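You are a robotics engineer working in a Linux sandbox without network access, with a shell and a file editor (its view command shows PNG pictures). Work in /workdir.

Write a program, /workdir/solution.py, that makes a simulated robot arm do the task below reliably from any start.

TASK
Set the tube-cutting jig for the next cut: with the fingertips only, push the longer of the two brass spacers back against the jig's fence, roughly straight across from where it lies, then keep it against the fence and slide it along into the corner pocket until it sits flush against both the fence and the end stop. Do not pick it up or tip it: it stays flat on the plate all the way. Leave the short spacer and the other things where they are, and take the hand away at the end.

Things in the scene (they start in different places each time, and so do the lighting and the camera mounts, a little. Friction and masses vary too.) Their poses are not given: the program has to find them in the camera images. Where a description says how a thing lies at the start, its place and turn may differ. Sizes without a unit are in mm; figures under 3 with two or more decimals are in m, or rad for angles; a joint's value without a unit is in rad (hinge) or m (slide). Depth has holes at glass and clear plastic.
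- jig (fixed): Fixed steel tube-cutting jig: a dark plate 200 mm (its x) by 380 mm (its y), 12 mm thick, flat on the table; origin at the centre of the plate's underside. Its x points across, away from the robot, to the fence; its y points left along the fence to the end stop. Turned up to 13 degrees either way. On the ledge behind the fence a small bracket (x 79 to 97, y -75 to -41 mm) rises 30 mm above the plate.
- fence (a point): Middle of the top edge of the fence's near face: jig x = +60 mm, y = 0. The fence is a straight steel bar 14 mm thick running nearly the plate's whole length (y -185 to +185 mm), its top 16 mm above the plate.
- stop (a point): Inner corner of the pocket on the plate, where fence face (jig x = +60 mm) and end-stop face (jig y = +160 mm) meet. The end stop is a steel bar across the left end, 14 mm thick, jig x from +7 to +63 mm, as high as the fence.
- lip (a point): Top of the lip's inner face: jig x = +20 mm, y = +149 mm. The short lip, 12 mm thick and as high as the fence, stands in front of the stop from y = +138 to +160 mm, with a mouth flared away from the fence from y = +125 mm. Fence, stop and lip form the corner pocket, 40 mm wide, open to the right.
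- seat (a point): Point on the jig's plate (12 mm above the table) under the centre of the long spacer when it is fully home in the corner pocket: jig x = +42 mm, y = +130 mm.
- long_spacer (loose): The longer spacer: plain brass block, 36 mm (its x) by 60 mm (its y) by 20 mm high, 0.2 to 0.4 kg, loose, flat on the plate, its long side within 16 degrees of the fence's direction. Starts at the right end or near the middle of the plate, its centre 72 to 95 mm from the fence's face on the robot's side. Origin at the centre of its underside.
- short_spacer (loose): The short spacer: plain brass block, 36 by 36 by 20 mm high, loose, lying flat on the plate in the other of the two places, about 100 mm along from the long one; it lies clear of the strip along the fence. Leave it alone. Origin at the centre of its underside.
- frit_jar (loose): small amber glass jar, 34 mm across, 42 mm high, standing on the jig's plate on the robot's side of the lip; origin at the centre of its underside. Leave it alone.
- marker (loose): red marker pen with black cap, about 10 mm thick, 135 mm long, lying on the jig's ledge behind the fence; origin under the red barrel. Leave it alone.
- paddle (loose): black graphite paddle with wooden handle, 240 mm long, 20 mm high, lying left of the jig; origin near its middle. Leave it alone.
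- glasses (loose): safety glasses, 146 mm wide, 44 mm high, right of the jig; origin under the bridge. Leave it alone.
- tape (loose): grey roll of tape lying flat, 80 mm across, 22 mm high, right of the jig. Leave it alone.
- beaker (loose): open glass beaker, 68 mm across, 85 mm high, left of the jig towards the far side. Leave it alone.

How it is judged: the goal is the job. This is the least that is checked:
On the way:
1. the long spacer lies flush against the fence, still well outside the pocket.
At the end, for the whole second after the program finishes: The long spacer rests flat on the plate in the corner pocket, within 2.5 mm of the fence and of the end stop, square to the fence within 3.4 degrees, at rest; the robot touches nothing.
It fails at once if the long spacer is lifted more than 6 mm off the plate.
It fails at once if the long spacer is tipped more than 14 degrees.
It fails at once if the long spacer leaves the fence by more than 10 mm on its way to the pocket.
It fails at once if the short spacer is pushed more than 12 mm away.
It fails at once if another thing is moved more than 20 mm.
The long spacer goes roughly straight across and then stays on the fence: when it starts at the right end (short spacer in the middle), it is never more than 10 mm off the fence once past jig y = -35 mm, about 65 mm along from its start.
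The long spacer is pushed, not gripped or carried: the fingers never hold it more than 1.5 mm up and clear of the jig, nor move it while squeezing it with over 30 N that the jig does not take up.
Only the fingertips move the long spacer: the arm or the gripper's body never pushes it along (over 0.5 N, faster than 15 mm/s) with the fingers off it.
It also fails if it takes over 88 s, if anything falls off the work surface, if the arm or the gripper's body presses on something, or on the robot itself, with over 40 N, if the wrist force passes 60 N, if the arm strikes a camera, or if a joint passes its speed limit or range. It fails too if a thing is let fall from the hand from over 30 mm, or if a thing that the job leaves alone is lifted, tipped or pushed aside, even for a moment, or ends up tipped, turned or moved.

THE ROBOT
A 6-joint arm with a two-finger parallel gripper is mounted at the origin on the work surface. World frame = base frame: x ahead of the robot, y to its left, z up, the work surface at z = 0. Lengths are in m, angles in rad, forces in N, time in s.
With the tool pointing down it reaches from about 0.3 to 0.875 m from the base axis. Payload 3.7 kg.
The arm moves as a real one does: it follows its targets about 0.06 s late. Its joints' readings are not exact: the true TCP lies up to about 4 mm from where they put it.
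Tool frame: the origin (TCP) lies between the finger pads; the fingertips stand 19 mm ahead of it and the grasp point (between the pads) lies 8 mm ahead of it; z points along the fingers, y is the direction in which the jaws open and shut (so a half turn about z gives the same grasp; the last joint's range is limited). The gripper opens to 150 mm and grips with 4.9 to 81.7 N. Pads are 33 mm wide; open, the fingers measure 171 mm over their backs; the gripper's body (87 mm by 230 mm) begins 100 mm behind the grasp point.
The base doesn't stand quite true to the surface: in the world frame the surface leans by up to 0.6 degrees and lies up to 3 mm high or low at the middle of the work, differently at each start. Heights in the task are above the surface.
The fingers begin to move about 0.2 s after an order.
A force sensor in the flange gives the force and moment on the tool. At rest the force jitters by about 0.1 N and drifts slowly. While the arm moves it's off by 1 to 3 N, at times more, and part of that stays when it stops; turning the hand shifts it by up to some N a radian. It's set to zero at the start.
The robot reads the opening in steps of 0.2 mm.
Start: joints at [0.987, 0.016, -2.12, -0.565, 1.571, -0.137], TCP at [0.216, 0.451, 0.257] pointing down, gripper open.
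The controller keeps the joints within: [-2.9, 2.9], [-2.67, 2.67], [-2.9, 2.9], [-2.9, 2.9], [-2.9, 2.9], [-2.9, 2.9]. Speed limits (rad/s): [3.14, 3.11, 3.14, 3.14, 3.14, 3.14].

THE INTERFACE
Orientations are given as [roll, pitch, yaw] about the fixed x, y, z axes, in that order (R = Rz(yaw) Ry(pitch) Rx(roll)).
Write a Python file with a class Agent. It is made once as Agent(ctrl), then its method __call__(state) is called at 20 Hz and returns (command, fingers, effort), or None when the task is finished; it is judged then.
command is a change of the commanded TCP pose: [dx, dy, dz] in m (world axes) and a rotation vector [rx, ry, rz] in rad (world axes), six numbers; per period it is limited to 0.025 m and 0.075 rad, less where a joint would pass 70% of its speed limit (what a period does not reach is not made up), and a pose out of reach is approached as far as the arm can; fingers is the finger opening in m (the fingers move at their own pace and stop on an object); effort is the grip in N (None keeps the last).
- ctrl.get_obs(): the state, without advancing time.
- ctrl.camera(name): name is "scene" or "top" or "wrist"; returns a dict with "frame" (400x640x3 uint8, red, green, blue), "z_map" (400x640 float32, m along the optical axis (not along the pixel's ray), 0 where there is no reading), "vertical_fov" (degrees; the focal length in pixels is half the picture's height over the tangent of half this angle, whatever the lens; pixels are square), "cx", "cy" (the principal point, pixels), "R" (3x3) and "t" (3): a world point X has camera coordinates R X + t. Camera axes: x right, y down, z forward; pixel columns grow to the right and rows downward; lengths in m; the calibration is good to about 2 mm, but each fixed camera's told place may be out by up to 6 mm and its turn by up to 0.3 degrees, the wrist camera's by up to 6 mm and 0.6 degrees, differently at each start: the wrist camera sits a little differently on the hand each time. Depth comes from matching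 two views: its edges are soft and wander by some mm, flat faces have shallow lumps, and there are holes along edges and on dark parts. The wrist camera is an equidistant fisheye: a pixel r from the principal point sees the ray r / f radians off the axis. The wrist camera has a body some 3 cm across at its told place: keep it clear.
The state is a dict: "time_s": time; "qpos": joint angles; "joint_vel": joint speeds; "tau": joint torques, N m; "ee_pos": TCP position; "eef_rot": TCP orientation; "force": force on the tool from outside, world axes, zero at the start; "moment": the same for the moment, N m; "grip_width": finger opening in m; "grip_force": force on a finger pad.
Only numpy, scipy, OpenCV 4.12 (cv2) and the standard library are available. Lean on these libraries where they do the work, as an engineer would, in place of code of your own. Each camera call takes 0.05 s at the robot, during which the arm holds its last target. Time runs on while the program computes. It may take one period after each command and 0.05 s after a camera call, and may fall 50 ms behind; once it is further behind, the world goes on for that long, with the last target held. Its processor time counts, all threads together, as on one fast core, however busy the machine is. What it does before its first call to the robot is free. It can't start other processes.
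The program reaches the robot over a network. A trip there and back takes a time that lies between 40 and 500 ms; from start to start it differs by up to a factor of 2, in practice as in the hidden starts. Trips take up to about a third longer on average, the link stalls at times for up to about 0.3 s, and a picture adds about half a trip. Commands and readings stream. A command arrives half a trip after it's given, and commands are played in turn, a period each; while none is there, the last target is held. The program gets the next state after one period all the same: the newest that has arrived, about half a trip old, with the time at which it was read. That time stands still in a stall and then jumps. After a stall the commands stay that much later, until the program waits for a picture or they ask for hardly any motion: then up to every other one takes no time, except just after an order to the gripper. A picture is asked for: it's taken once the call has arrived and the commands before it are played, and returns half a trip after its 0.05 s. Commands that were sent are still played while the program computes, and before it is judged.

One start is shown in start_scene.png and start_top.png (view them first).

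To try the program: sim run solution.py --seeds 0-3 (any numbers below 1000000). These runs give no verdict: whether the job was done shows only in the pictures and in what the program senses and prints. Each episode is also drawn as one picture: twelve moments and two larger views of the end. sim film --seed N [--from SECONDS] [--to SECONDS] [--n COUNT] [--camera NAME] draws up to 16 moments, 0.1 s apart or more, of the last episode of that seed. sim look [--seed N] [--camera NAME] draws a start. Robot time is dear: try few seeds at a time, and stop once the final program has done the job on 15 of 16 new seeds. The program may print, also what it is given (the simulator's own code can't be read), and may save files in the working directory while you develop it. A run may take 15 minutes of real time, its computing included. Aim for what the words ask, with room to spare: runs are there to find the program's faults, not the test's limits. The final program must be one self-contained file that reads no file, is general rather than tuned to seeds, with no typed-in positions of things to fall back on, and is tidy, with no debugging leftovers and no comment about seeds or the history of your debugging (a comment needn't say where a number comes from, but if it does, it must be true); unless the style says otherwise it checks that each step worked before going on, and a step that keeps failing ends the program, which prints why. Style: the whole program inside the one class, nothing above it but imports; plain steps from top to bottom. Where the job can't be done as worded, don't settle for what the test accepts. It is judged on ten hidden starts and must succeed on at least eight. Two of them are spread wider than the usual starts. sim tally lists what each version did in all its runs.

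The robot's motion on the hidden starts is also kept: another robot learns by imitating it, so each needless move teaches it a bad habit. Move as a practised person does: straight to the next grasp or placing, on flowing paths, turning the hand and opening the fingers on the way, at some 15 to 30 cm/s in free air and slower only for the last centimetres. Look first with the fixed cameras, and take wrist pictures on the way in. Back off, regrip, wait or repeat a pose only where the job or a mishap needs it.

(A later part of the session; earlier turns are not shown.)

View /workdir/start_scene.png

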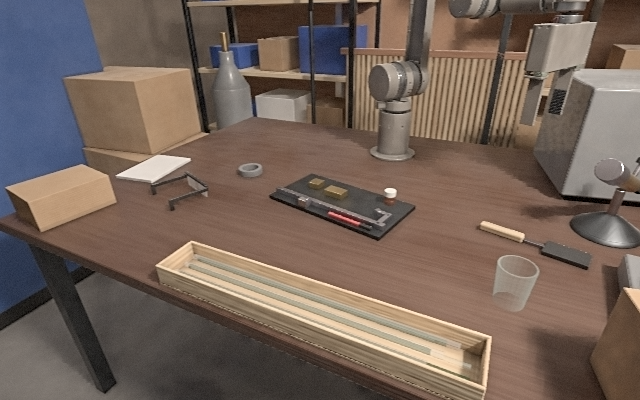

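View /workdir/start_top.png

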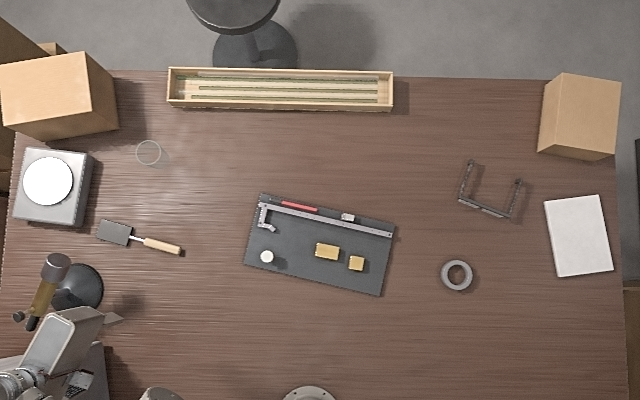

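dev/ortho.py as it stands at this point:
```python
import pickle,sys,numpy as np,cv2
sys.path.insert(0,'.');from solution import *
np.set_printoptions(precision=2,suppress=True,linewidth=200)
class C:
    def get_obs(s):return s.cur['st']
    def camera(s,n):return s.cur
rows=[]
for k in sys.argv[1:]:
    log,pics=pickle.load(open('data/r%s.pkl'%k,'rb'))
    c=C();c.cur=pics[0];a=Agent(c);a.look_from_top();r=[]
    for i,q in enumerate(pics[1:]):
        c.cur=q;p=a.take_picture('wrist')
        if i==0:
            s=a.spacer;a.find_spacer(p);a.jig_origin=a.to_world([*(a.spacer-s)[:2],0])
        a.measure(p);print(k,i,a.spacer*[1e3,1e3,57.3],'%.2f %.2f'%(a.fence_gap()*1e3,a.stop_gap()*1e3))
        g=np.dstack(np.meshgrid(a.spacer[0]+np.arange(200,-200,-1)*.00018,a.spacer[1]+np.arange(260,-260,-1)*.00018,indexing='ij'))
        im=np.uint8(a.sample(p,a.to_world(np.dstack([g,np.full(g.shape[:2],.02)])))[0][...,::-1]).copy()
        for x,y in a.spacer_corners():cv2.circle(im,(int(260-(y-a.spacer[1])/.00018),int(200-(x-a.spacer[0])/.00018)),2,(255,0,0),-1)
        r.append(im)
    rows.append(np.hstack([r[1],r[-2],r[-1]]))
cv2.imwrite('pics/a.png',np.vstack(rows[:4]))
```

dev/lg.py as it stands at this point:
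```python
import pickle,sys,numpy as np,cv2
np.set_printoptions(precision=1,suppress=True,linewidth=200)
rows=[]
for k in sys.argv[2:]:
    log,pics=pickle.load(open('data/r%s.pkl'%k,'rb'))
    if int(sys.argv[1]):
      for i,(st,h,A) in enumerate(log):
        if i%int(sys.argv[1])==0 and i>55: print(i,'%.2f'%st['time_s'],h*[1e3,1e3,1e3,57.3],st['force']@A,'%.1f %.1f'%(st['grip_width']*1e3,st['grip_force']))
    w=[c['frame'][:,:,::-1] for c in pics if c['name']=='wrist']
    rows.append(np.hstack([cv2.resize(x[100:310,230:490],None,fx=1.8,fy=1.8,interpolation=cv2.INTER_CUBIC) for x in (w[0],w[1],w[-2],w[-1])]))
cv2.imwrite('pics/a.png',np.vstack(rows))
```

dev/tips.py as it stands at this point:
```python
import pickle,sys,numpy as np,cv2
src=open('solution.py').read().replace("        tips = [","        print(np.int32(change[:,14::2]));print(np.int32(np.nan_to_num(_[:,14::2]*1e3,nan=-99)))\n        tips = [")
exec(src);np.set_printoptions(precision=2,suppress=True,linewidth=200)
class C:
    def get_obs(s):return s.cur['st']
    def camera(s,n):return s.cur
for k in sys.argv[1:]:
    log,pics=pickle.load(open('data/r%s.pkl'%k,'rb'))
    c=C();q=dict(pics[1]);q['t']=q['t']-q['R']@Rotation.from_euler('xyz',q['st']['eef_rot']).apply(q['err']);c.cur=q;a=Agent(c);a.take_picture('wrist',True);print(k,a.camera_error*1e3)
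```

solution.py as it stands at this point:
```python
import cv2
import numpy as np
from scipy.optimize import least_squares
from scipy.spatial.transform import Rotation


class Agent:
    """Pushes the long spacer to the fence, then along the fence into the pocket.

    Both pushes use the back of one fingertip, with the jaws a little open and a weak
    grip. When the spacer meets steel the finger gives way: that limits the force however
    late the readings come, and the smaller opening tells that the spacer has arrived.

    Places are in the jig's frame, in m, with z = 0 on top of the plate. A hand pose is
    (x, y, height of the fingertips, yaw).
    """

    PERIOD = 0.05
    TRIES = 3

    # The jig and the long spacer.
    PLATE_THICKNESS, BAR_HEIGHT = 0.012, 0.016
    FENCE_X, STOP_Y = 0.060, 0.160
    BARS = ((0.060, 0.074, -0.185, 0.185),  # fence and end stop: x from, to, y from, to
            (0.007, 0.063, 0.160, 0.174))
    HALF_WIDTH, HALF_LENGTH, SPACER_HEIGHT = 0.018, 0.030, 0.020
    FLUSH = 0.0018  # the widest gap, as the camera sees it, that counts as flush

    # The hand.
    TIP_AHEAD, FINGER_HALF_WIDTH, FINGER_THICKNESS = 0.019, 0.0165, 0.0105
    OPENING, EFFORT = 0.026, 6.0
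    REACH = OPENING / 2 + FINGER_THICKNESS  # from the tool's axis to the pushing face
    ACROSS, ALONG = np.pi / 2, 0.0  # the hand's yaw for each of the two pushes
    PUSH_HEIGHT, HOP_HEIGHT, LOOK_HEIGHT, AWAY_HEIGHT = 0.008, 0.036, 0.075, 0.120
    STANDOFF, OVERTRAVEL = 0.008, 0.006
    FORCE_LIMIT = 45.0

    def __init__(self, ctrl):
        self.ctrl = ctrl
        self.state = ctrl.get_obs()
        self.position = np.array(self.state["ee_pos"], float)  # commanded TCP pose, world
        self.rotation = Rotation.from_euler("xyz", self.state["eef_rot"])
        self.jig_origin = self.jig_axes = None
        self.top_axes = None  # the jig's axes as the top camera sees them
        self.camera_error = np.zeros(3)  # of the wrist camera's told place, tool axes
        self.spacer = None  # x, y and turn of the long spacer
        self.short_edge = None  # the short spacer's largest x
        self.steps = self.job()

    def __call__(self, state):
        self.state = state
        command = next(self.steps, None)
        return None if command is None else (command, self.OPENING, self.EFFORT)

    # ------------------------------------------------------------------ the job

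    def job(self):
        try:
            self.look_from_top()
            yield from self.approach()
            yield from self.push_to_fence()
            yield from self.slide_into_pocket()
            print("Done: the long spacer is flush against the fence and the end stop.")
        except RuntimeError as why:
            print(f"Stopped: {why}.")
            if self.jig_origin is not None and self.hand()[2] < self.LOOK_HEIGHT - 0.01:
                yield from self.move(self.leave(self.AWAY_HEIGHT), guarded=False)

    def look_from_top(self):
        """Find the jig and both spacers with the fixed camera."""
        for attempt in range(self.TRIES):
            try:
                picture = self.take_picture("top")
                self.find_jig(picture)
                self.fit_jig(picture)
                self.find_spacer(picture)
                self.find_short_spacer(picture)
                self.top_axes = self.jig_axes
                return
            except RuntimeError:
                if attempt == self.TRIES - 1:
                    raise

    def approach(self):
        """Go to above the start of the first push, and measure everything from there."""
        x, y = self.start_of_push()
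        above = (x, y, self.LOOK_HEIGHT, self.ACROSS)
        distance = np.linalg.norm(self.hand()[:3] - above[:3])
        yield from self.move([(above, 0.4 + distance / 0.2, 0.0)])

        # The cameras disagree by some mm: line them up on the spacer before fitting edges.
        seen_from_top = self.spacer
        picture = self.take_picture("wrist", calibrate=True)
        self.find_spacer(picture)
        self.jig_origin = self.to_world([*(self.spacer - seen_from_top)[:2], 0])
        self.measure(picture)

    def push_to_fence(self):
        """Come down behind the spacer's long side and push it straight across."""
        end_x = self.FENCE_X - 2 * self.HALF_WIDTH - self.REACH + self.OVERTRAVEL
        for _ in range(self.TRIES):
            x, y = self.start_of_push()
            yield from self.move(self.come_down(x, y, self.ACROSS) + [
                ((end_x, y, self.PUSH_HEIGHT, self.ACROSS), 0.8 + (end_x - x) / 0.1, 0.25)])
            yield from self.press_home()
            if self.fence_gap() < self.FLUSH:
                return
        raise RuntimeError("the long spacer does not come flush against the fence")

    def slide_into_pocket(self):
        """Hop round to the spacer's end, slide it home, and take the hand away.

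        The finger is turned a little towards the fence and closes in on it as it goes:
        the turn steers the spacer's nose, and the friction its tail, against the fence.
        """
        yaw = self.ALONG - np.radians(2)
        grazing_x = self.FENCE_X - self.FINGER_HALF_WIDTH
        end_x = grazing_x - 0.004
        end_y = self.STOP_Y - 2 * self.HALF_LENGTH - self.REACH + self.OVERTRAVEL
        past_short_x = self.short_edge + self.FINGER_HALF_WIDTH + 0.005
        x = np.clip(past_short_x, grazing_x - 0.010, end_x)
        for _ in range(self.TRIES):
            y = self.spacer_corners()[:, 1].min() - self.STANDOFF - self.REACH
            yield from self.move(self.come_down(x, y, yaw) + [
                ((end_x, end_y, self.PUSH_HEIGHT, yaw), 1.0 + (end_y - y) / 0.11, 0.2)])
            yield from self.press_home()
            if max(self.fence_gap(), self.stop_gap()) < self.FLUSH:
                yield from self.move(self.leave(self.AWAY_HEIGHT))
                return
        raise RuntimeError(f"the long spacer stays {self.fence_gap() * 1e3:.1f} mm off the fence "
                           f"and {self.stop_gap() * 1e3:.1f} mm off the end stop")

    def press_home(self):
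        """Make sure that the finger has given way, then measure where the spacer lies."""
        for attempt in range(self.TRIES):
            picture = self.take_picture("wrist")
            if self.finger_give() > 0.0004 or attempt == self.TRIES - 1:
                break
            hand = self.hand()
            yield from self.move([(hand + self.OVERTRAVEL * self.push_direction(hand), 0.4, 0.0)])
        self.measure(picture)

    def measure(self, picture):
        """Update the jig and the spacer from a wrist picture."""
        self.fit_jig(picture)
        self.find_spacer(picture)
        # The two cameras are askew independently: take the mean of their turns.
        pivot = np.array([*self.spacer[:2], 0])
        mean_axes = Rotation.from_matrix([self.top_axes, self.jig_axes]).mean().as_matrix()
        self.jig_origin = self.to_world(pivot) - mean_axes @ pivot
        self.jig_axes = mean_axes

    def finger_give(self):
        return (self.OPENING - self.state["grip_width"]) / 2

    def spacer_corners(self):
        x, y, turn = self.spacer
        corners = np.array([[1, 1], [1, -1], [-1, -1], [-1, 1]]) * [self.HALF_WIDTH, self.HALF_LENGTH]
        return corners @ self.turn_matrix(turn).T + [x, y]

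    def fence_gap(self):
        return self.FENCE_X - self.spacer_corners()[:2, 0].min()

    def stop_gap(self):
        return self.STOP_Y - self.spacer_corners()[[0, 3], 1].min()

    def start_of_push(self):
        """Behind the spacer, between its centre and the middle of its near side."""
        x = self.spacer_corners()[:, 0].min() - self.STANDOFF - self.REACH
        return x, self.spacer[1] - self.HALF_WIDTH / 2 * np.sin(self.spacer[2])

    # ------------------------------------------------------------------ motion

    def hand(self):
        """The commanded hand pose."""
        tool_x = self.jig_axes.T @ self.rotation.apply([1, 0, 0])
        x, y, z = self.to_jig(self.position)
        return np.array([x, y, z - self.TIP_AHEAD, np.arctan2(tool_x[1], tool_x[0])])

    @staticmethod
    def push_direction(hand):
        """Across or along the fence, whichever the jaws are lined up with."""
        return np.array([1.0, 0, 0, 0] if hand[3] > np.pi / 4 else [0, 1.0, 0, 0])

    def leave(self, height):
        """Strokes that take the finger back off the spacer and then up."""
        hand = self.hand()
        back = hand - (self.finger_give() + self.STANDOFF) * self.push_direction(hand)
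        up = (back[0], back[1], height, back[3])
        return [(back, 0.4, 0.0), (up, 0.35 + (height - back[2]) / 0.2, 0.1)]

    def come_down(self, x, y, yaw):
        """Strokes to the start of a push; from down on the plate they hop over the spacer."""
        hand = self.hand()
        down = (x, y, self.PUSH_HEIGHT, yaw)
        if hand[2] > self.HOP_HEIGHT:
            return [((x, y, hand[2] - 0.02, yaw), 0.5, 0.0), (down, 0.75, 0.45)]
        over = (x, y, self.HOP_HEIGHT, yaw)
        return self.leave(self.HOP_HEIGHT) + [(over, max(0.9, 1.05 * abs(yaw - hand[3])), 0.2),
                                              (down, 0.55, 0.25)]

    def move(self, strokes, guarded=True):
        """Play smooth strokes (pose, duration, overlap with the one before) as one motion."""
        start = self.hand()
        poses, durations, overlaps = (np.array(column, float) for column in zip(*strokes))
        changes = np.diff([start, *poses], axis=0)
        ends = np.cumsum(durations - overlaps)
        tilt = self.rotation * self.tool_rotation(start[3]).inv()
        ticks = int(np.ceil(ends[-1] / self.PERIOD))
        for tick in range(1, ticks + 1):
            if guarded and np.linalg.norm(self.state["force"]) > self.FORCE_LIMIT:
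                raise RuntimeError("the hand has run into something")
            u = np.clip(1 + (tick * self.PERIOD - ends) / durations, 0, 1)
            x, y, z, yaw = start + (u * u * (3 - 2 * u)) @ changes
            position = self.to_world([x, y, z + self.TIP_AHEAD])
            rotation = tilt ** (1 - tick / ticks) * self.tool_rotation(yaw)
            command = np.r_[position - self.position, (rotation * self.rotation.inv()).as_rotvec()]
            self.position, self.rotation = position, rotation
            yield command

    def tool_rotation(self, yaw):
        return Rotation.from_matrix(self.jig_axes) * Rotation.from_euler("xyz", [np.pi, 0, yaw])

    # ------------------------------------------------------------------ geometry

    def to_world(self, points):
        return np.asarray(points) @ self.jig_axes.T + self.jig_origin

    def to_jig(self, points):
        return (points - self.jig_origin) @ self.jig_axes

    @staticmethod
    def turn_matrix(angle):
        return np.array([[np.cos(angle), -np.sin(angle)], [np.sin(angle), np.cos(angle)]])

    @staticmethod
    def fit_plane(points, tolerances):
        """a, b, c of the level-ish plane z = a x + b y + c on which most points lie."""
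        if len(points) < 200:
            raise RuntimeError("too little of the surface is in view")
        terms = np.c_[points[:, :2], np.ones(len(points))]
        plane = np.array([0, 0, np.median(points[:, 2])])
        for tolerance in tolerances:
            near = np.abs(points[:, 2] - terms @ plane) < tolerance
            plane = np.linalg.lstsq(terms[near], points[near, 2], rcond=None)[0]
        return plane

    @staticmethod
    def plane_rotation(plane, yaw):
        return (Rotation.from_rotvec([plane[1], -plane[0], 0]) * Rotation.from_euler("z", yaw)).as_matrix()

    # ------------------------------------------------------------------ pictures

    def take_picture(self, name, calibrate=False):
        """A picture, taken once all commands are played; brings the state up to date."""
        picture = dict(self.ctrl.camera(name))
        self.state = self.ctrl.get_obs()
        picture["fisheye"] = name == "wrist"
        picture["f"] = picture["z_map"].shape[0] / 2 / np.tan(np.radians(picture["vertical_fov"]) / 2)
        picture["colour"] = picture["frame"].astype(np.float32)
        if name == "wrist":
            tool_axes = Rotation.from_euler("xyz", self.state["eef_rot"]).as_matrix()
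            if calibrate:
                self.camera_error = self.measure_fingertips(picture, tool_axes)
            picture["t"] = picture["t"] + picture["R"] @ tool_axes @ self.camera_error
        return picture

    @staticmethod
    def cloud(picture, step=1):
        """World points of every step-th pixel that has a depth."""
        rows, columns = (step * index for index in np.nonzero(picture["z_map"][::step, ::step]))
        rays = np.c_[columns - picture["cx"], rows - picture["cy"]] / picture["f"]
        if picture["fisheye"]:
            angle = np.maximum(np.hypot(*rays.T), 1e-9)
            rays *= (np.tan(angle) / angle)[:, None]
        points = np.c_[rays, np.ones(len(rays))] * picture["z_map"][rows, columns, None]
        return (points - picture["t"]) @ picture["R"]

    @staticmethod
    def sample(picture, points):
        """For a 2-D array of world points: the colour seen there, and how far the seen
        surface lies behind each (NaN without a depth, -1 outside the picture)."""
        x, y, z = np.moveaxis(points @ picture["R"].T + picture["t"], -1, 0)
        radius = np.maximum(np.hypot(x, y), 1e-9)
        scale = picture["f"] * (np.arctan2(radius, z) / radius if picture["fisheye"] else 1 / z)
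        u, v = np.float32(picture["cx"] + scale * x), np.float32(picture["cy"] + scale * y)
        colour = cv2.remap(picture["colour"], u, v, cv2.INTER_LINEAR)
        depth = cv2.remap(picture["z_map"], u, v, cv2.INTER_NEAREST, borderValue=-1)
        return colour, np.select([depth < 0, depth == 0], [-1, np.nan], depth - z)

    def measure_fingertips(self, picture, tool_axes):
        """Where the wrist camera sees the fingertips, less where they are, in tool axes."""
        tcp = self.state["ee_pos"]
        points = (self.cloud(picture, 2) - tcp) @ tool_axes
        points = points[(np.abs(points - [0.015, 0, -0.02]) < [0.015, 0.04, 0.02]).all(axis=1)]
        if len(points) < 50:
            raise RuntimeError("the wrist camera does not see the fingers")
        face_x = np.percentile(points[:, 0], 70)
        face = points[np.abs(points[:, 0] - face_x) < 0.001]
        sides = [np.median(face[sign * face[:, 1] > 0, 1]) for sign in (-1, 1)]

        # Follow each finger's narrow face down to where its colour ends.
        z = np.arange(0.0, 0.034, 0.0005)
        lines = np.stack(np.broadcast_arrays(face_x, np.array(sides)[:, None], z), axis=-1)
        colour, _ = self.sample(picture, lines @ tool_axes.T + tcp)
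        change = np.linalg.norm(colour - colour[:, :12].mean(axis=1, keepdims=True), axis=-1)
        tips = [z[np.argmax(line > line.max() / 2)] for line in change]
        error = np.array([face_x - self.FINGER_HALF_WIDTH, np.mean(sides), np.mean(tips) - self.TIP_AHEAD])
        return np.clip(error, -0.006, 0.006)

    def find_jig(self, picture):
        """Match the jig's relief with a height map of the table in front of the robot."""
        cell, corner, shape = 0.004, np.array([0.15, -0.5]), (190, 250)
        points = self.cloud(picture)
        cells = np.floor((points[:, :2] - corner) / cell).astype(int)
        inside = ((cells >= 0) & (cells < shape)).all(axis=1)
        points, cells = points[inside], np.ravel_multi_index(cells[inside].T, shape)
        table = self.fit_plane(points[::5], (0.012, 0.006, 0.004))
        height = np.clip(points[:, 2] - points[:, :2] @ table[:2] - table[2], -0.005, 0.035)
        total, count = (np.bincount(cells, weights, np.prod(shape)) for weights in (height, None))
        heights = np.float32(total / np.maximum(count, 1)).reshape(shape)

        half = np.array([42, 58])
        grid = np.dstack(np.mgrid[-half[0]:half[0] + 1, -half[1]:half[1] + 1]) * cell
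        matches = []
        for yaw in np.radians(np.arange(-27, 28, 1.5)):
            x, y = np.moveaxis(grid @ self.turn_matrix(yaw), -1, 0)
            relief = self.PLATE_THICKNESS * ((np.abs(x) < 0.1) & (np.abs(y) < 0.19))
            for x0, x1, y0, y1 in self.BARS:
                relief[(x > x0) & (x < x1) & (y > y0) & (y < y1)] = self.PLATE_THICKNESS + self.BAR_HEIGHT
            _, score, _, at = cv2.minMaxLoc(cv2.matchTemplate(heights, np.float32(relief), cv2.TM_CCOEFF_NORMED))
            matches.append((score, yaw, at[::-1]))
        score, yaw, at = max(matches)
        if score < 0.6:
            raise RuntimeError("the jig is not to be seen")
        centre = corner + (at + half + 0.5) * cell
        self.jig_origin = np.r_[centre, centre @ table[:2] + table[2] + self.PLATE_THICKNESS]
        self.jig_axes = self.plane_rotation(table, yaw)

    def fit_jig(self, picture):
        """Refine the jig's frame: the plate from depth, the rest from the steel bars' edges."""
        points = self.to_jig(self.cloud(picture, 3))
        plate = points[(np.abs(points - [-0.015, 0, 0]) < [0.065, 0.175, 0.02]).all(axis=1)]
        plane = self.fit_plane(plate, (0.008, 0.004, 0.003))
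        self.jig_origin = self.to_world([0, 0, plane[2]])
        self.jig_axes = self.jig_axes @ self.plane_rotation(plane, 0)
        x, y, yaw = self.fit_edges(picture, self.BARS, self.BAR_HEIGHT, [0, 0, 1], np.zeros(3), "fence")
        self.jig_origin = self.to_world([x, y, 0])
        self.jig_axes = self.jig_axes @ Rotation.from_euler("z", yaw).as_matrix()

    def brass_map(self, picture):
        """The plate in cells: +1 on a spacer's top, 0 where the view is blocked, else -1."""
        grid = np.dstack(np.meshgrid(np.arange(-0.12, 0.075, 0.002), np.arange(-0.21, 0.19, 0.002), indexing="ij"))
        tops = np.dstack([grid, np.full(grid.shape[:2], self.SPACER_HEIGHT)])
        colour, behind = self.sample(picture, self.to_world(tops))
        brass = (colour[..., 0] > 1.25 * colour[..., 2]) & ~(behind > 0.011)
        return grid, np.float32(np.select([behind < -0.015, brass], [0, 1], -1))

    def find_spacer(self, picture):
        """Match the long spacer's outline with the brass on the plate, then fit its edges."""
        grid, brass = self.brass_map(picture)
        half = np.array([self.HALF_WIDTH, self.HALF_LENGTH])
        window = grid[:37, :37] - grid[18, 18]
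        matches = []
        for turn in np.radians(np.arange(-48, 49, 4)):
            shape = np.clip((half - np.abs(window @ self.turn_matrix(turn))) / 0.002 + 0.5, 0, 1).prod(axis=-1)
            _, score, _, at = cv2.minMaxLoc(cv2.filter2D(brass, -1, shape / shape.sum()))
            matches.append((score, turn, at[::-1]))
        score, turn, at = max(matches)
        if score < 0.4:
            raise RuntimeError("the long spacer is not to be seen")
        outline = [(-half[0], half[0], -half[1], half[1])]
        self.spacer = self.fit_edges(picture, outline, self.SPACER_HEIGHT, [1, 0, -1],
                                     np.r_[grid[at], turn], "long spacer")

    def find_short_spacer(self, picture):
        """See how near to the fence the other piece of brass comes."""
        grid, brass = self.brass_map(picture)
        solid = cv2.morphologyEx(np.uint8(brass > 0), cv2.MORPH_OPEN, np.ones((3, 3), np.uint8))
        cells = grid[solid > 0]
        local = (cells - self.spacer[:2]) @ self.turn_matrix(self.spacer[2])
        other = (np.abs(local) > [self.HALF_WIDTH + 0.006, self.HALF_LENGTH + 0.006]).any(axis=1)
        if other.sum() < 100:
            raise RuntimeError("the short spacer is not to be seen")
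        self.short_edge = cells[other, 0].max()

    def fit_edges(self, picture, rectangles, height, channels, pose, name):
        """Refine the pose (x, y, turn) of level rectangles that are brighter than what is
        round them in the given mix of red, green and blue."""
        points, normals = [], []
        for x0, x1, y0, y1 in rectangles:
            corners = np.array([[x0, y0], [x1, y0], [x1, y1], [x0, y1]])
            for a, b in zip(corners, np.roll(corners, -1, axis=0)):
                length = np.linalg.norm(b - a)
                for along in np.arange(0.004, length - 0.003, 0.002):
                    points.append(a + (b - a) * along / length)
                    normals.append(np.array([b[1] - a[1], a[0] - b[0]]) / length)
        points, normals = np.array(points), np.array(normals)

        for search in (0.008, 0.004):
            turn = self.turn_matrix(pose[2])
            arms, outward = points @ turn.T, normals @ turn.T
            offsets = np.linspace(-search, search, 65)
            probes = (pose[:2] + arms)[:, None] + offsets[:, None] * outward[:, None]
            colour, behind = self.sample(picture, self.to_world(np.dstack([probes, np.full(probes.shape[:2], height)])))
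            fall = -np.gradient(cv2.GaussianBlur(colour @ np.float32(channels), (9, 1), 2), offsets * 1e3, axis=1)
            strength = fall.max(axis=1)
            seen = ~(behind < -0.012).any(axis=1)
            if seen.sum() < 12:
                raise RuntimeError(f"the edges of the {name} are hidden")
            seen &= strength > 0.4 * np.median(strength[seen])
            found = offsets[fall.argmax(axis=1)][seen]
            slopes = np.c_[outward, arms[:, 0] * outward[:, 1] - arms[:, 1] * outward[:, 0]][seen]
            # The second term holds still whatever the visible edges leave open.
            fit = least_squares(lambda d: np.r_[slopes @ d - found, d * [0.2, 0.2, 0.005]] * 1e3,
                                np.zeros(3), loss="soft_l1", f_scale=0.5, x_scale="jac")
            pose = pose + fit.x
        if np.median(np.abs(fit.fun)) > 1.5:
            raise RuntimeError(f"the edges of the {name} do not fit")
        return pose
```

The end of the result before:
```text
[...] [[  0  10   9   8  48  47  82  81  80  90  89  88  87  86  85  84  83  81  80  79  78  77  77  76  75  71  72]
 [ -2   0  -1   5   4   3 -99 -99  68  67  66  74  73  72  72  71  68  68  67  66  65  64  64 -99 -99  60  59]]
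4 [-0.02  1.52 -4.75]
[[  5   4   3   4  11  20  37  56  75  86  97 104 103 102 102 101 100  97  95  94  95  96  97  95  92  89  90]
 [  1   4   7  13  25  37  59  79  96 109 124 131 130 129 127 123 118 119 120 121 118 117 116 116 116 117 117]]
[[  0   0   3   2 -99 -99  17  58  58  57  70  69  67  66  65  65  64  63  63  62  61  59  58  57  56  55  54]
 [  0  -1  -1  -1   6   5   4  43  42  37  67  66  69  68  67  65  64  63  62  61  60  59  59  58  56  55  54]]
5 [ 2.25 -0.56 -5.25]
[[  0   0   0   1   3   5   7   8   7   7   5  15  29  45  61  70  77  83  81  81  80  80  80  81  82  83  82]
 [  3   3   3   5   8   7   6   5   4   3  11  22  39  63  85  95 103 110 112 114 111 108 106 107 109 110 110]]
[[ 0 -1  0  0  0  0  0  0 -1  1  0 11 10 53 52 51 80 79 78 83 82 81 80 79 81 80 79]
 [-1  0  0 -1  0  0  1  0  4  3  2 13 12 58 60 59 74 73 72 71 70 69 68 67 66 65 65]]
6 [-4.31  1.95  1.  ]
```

```bash
cd /workdir; python3 dev/ortho.py 4 5 2 6; python3 dev/lg.py 4 4 | tail -50;  python3 dev/ortho.py 4 5 2 6 >/dev/null
```

View /workdir/pics/a.png

```bash
cd /workdir; sim film --seed 6 --from 4.5 --to 15 --n 16 --camera wrist
```

```text
4 0 [-37.03 -94.2  -18.5 ] 89.48 231.46
4 1 [ 41.39 -87.95  -0.25] 0.74 218.03
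4 2 [ 41.74 129.17   1.66] 1.14 1.36
4 3 [ 41.36 128.99   0.69] 1.00 1.23
5 0 [  1.53  47.34 -29.21] 57.40 95.26
5 1 [41.22 55.18 -0.2 ] 0.89 74.89
5 2 [ 42.46 129.44   1.17] 0.15 0.94
5 3 [ 41.63 129.27   0.15] 0.45 0.78
2 0 [ 4.34 37.73 21.67] 50.01 101.04
2 1 [41.53 31.24 -0.06] 0.50 98.78
2 2 [ 42.16 128.84   0.63] 0.17 1.36
2 3 [ 41.55 128.97   0.12] 0.51 1.07
6 0 [ -37.64 -137.74   -6.08] 82.92 269.81
6 1 [  41.26 -135.45   -0.29] 0.89 265.55
6 2 [ 42.21 129.32   0.28] -0.07 0.77
6 3 [ 41.68 129.38   0.44] 0.55 0.76
56 3.35 [-100.4  -79.3   78.5   89.5] [-1.6  1.7  1. ] 26.0 0.0
60 3.52 [-95.7 -89.9  75.4  89.9] [-1.1 -0.2 -1.8] 26.0 0.0
64 4.66 [-96.9 -92.1  73.2  90.1] [-2.8  0.8 -0.1] 26.0 0.0
68 4.82 [-95.8 -91.6  50.5  90. ] [-2.6  0.6  0.3] 26.0 0.0
72 5.02 [-95.1 -91.3  24.9  90. ] [-3.   0.5  0.3] 26.0 0.0
76 5.23 [-93.2 -91.3  10.3  90. ] [-2.5  0.2  0.5] 26.0 0.0
80 5.43 [-85.3 -91.3   8.   90. ] [-1.5  0.3 -0. ] 26.0 0.0
84 5.62 [-72.8 -91.3   8.   90. ] [-2.3  0.4  0.6] 26.0 0.0
88 5.85 [-57.4 -91.3   8.   90. ] [-3.5 -0.1 -0.8] 26.0 0.0
92 6.04 [-40.8 -91.3   8.   90. ] [-3.4  0.4 -0.6] 26.0 0.2
96 6.21 [-24.5 -91.3   8.   90. ] [-3.8  0.3  0.7] 26.0 0.2
100 6.42 [-10.1 -91.3   8.   90. ] [-3.8  0.9  1.2] 26.0 0.4
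104 6.65 [  0.6 -91.3   8.   90. ] [-4.3  0.1  0.1] 26.0 0.4
108 6.84 [  6.1 -91.3   8.   90. ] [-2.9  0.2  1.1] 26.0 0.4
112 7.72 [  3.7 -91.2   7.3  90. ] [-14.5   0.9  13. ] 16.1 6.2
116 7.90 [ -5.2 -91.2   7.3  90. ] [-14.6   0.8  12.9] 16.1 6.2
120 8.08 [ -7.2 -91.2  17.6  90. ] [-14.6   1.   12.7] 16.1 6.2
124 8.29 [ -6.7 -91.9  33.3  89. ] [-2.5  0.3 -0.3] 24.3 0.0
128 8.49 [ -3.7 -96.3  36.   82. ] [-2.3  0.5 -0.4] 26.0 0.0
132 8.70 [   1.6 -103.9   36.    70.1] [-2.2  0.2  0.7] 26.0 0.0
136 8.93 [   8.2 -113.4   36.    55.1] [-2.7  0.8  0.4] 26.0 0.0
140 9.10 [  15.4 -123.7   36.    38.8] [-1.8  0.8 -0.3] 26.0 0.0
144 9.27 [  22.4 -133.6   36.    23.2] [-0.6 -0.3 -0.9] 26.0 0.0
148 9.53 [  28.2 -142.    36.     9.9] [ 0.7 -0.3 -0.6] 26.0 0.0
152 9.70 [  32.2 -147.7   34.7    0.9] [ 2.1 -1.3 -0.6] 26.0 0.0
156 9.90 [  33.5 -149.5   22.4   -2. ] [ 2.4 -1.1  0.4] 26.0 0.0
160 10.12 [  33.5 -148.5    9.6   -2. ] [ 3.5 -3.8  0.9] 26.0 0.0
164 10.28 [  33.7 -142.7    8.    -2. ] [ 3.  -4.6  0.9] 26.0 0.0
168 10.48 [  33.9 -132.2    8.    -2. ] [ 3.6 -3.9  0.7] 26.0 0.0
172 10.69 [  34.3 -117.9    8.    -2. ] [ 2.7 -5.9 -0.1] 26.0 0.0
176 10.91 [  34.8 -100.6    8.    -2. ] [ 2.8 -6.1  0.5] 26.0 0.0
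180 11.12 [ 35.3 -80.9   8.   -2. ] [ 2.6 -6.3  0.2] 26.0 0.3
184 11.32 [ 35.8 -59.6   8.   -2. ] [ 2.4 -6.1  0.3] 26.0 0.4
188 11.53 [ 36.4 -37.4   8.   -2. ] [ 2.8 -6.2  1. ] 26.0 0.4
192 11.62 [ 37.  -15.1   8.   -2. ] [ 2.8 -6.6  0.3] 26.0 0.4
196 11.93 [37.5  6.7  8.  -2. ] [ 3.4 -6.6  0.4] 26.0 0.3
200 12.10 [38.1 27.   8.  -2. ] [ 1.9 -6.6  0.7] 26.0 0.4
204 12.22 [38.5 45.3  8.  -2. ] [ 2.7 -6.1  1.3] 26.0 0.5
208 12.47 [38.9 60.7  8.  -2. ] [ 3.4 -6.1  1. ] 26.0 0.4
212 12.73 [39.2 72.5  8.  -2. ] [ 1.4 -6.7  0.5] 26.0 0.5
216 12.92 [39.4 80.   8.  -2. ] [ 2.2 -6.3  0.7] 26.0 0.4
220 13.12 [39.5 82.5  8.  -2. ] [ 3.3 -5.5  0.1] 26.0 0.4
224 14.18 [39.2 77.3  6.7 -1.9] [ -3.3 -17.5   8.3] 18.9 6.0
228 14.32 [39.2 71.5 10.5 -1.9] [ -3.3 -17.6   8.2] 18.9 6.0
232 14.59 [39.2 71.5 35.2 -1.9] [ -5.5 -17.1  11.1] 20.2 6.0
236 14.82 [39.2 71.5 71.1 -1.9] [ 2.9 -4.7  0.3] 25.8 0.0
240 14.99 [ 39.2  71.5 104.   -1.9] [ 3.3 -4.6  0.3] 26.0 0.0
244 15.22 [ 39.2  71.5 119.9  -1.9] [ 4.  -4.6 -1.3] 26.0 0.0
```

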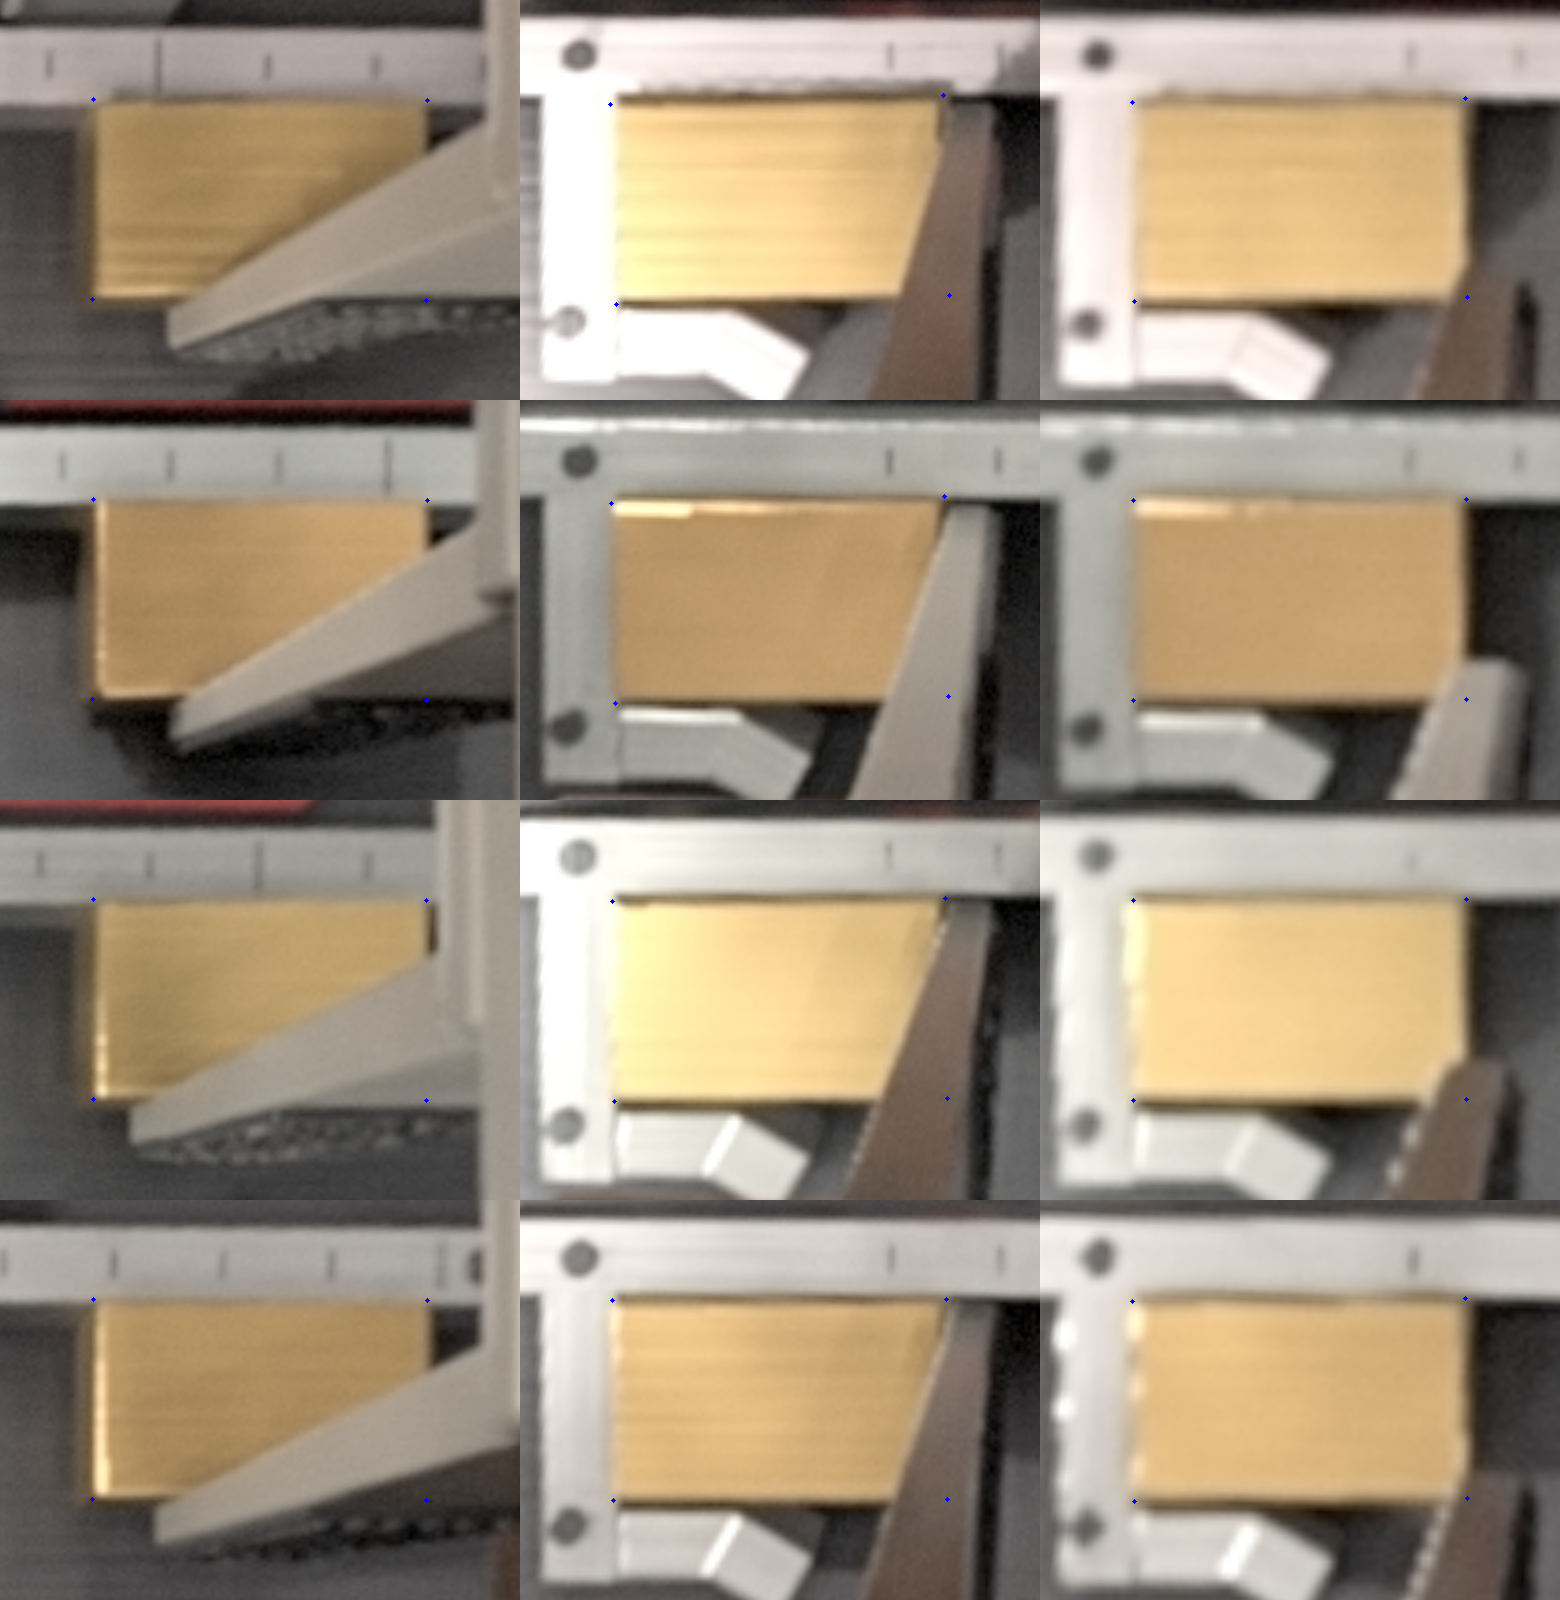

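```text
picture: /workdir/pics/part_0_6.png
```

View /workdir/pics/part_0_6.png

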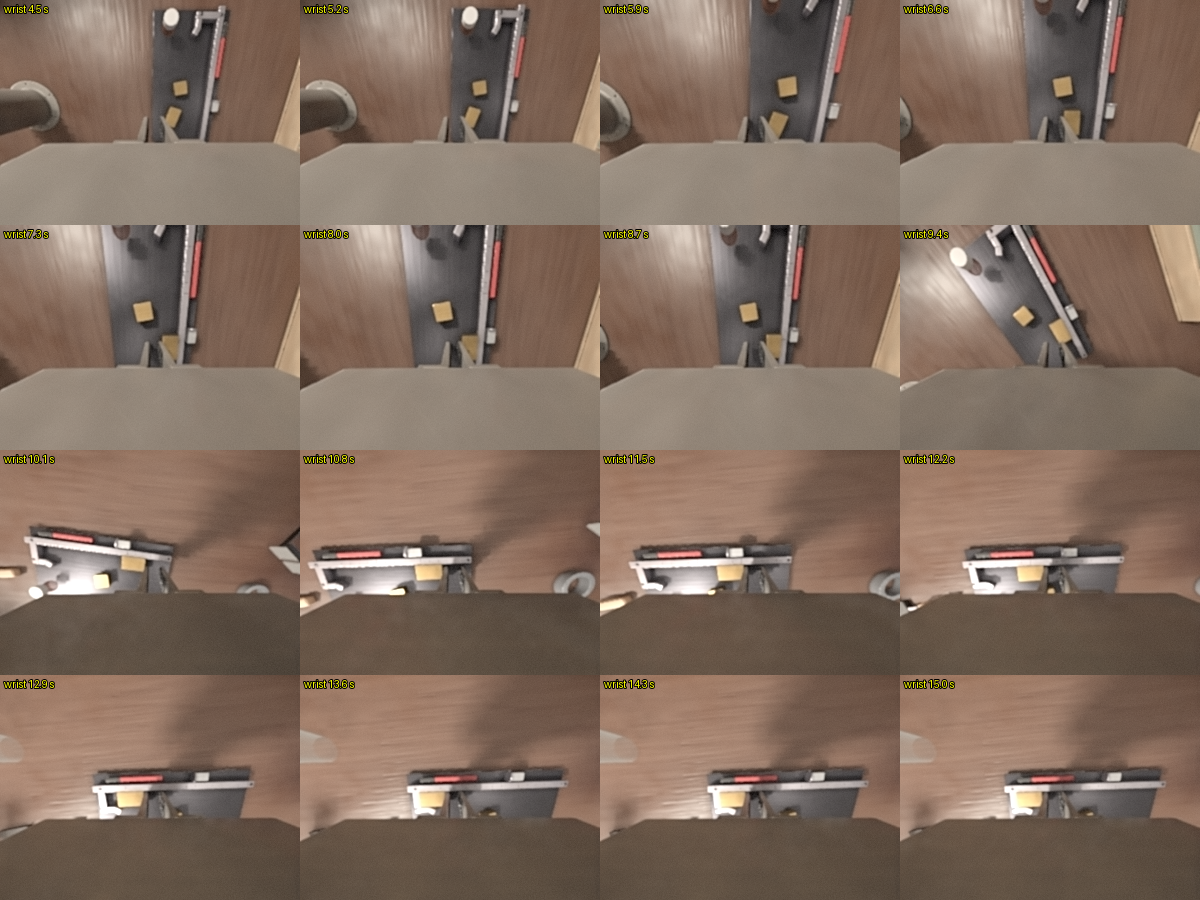

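```bash
cd /workdir; python3 - <<'E'
s=open('/workdir/solution.py').read()
def rep(a,b):
    global s
    assert s.count(a)==1,a
    s=s.replace(a,b)
rep('''    FLUSH = 0.0018  # the widest gap, as the camera sees it, that counts as flush
''','''    FLUSH, SQUARE = 0.0018, np.radians(2.5)  # the most gap and turn that the camera may show
''')
rep('''            print("Done: the long spacer is flush against the fence and the end stop.")
''','''            print(f"Done: {self.report()}.")
''')
rep('''            yield from self.press_home()
            if self.fence_gap() < self.FLUSH:
                return
        raise RuntimeError("the long spacer does not come flush against the fence")
''','''            picture = yield from self.press_home()
            self.measure(picture)
            if self.on_fence():
                return
        raise RuntimeError(f"pushing across keeps failing; {self.report()}")
''')
a=s.index("            if max(self.fence_gap()");b=s.index("    def measure(self")
s=s[:a]+'''            yield from self.move(self.leave(self.AWAY_HEIGHT))
            self.measure(self.take_picture("wrist"))
            if self.on_fence() and self.stop_gap() < self.FLUSH:
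                return
        raise RuntimeError(f"sliding home keeps failing; {self.report()}")

    def press_home(self):
        """Push on a little if the finger has not given way; returns the last wrist picture."""
        picture = self.take_picture("wrist")
        for _ in range(self.TRIES):
            if self.finger_give() > 0.0004:
                break
            hand = self.hand()
            yield from self.move([(hand + 0.004 * self.push_direction(hand), 0.4, 0.0)])
            picture = self.take_picture("wrist")
        return picture

'''+s[b:]
rep('''        return self.FENCE_X - self.spacer_corners()[:2, 0].min()
''','''        return self.FENCE_X - self.HALF_WIDTH - self.spacer[0]
''')
rep('''        return self.STOP_Y - self.spacer_corners()[[0, 3], 1].min()
''','''        return self.STOP_Y - self.HALF_LENGTH - self.spacer[1]

    def on_fence(self):
        return self.fence_gap() < self.FLUSH and abs(self.spacer[2]) < self.SQUARE

    def report(self):
        return (f"the camera shows the long spacer {self.fence_gap() * 1e3:.1f} mm from the fence, "
                f"{self.stop_gap() * 1e3:.1f} mm from the end stop, "
                f"turned {np.degrees(self.spacer[2]):.1f} degrees")
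''')
rep("# Follow each finger's narrow face down to where its colour ends.","# Follow each finger's narrow face down to where it ends, in colour and in depth.")
rep("colour, _ = self.sample(picture, lines","colour, behind = self.sample(picture, lines")
rep('''        tips = [z[np.argmax(line > line.max() / 2)] for line in change]
        error = np.array([face_x - self.FINGER_HALF_WIDTH, np.mean(sides), np.mean(tips) - self.TIP_AHEAD])
        return np.clip(error, -0.006, 0.006)
''','''        past_tip = np.r_[change > change.max(axis=1, keepdims=True) / 2, behind > 0.035]
        tip_z = np.median(z[past_tip.argmax(axis=1)])
        error = [face_x - self.FINGER_HALF_WIDTH, np.mean(sides), tip_z - self.TIP_AHEAD]
        return np.clip(error, -0.006, 0.006)
''')
rep('''        """The plate in cells: +1 on a spacer's top, 0 where the view is blocked, else -1."""''','''        """The plate in cells: +1 on a spacer's top, 0 where hidden or dazzling, else -1."""''')
rep('''        brass = (colour[..., 0] > 1.25 * colour[..., 2]) & ~(behind > 0.011)
        return grid, np.float32(np.select([behind < -0.015, brass], [0, 1], -1))
''','''        hidden, too_low = behind < -0.015, behind > 0.011
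        brass, glare = colour[..., 0] > 1.2 * colour[..., 2], colour[..., 0] > 250
        return grid, np.float32(np.select([hidden, too_low, brass, glare], [0, -1, 1, 0], -1))
''')
rep('''        if len(points) < 50:
            raise RuntimeError("the wrist camera does not see the fingers")''','''        if min(np.sum(points[:, 1] < 0), np.sum(points[:, 1] > 0)) < 25:
            raise RuntimeError("the wrist camera does not see both fingers")''')
open('/workdir/solution.py','w').write(s)
E
python3 dev/ortho.py 0 1 2 3 4 5 6; sed -i 's/"        tips = \["/"XXXX"/' dev/tips.py; python3 dev/tips.py 0 1 2 3 4 5 6
cat > dev/fault.py <<'E'

B2=Agent
class Agent(B2):
    # first attempt of each push falls well short
    n={}
    def move(s,strokes,guarded=True):
        p,d,o=strokes[-1]
        if len(strokes)>2 and p[2]==s.PUSH_HEIGHT and p[3] not in s.n:
            s.n[p[3]]=1;strokes[-1]=(np.array(p)-(.024 if p[3]>1 else .03)*s.push_direction(p),d,o)
        yield from super().move(strokes,guarded)
E
cat solution.py dev/wrap.py dev/fault.py > dev/t.py; sim run dev/t.py --seeds 9
```

```text
0 0 [-18.85  -3.32  11.14] 60.85 133.32
0 1 [41.35 -6.66 -0.19] 0.65 136.66
0 2 [ 42.17 129.     0.6 ] -0.17 1.00
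0 3 [ 41.48 129.28   0.74] 0.52 0.72
1 0 [-56.17  44.97 -12.4 ] 98.17 85.03
1 1 [41.51 49.76  0.01] 0.49 80.24
1 2 [ 42.41 129.26   0.55] -0.41 0.74
1 3 [ 42.4  129.12   0.45] -0.40 0.88
1 4 [ 41.37 129.12  -0.55] 0.63 0.88
2 0 [ 4.37 37.79 21.48] 37.63 92.21
2 1 [41.5  31.28  0.15] 0.50 98.72
2 2 [ 42.13 128.83   0.52] -0.13 1.17
2 3 [ 41.58 129.03   0.2 ] 0.42 0.97
3 0 [ -20.67 -108.24    6.99] 62.67 238.24
3 1 [  41.46 -109.35    0.  ] 0.54 239.35
3 2 [ 42.19 129.46   0.15] -0.19 0.54
3 3 [ 41.85 129.12   0.16] 0.15 0.88
4 0 [-37.03 -94.2  -18.5 ] 79.03 224.20
4 1 [ 41.39 -87.95  -0.25] 0.61 217.95
4 2 [ 41.78 129.16   1.67] 0.22 0.84
4 3 [ 41.34 128.99   0.72] 0.66 1.01
5 0 [  1.53  47.34 -29.21] 40.47 82.66
5 1 [41.23 55.14 -0.24] 0.77 74.86
5 2 [ 42.46 129.41   1.2 ] -0.46 0.59
5 3 [ 41.55 129.21   0.09] 0.45 0.79
6 0 [ -37.64 -137.74   -6.08] 79.64 267.74
6 1 [  41.26 -135.45   -0.29] 0.74 265.45
6 2 [ 42.23 129.33   0.21] -0.23 0.67
6 3 [ 41.73 129.31   0.36] 0.27 0.69
0 [-3.18  1.57 -2.25]
1 [-2.01 -3.71 -2.5 ]
2 [-0.15 -1.83 -3.5 ]
3 [4.33 1.88 4.  ]
4 [-0.02  1.52 -4.75]
5 [ 2.25 -0.56 -5.25]
6 [-4.31  1.95  1.  ]
seed 9: ran (33.52 s, 0.25 s of it while the program computed)
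  peaks (forces smoothed over 0.04 s; joint_speed as a share of its limit): {'wrist_N': 16.94, 'joint_speed': 0.45}
  printed:
    top t=0.5 [653.8  -70.43   9.77] [-0.29  0.22  6.81] sp [-12.22 -88.27  16.78] gaps 54.2 218.3 give -62.0 tcp [-374.17  567.92  229.43]
    short -14
    wr t=5.5 [647.39 -75.02  16.72] [-0.06  0.17  6.72] sp [-11.6  -86.76  14.84] gaps 53.6 216.8 give -0.0 tcp [-62.13 -86.39  69.17]
    wr t=11.8 [647.36 -75.07  16.74] [-0.06  0.15  6.73] sp [ 35.79 -91.69   0.48] gaps 6.2 221.7 give -0.0 tcp [ -5.1  -88.58   8.64]
    wr t=15.0 [647.42 -75.13  16.73] [-0.06  0.15  6.73] sp [ 41.42 -91.29   0.21] gaps 0.6 221.3 give 5.5 tcp [  6.21 -91.59   8.99]
    wr t=26.7 [648.66 -74.73  16.37] [-0.25  0.04  6.7 ] sp [ 41.82 118.48   0.35] gaps 0.2 11.5 give -0.0 tcp [ 38.91  55.83 121.47]
    wr t=31.2 [648.6  -74.61  16.31] [-0.26  0.06  6.72] sp [ 41.87 129.45   0.22] gaps 0.1 0.6 give -0.0 tcp [ 40.25  72.98 121.41]
    Done: the camera shows the long spacer 0.1 mm from the fence, 0.6 mm from the end stop, turned 0.2 degrees.
    camerr [0.28 2.8  1.  ]
    wr t=31.9 [648.55 -74.53  16.37] [-0.24  0.09  6.71] sp [ 41.75 129.38   0.44] gaps 0.2 0.6 give -0.0 tcp [ 39.81  72.75 120.72]
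    r 7
seed 9 drawn, picture: /workdir/pics/film_10_9.png
1 run
```

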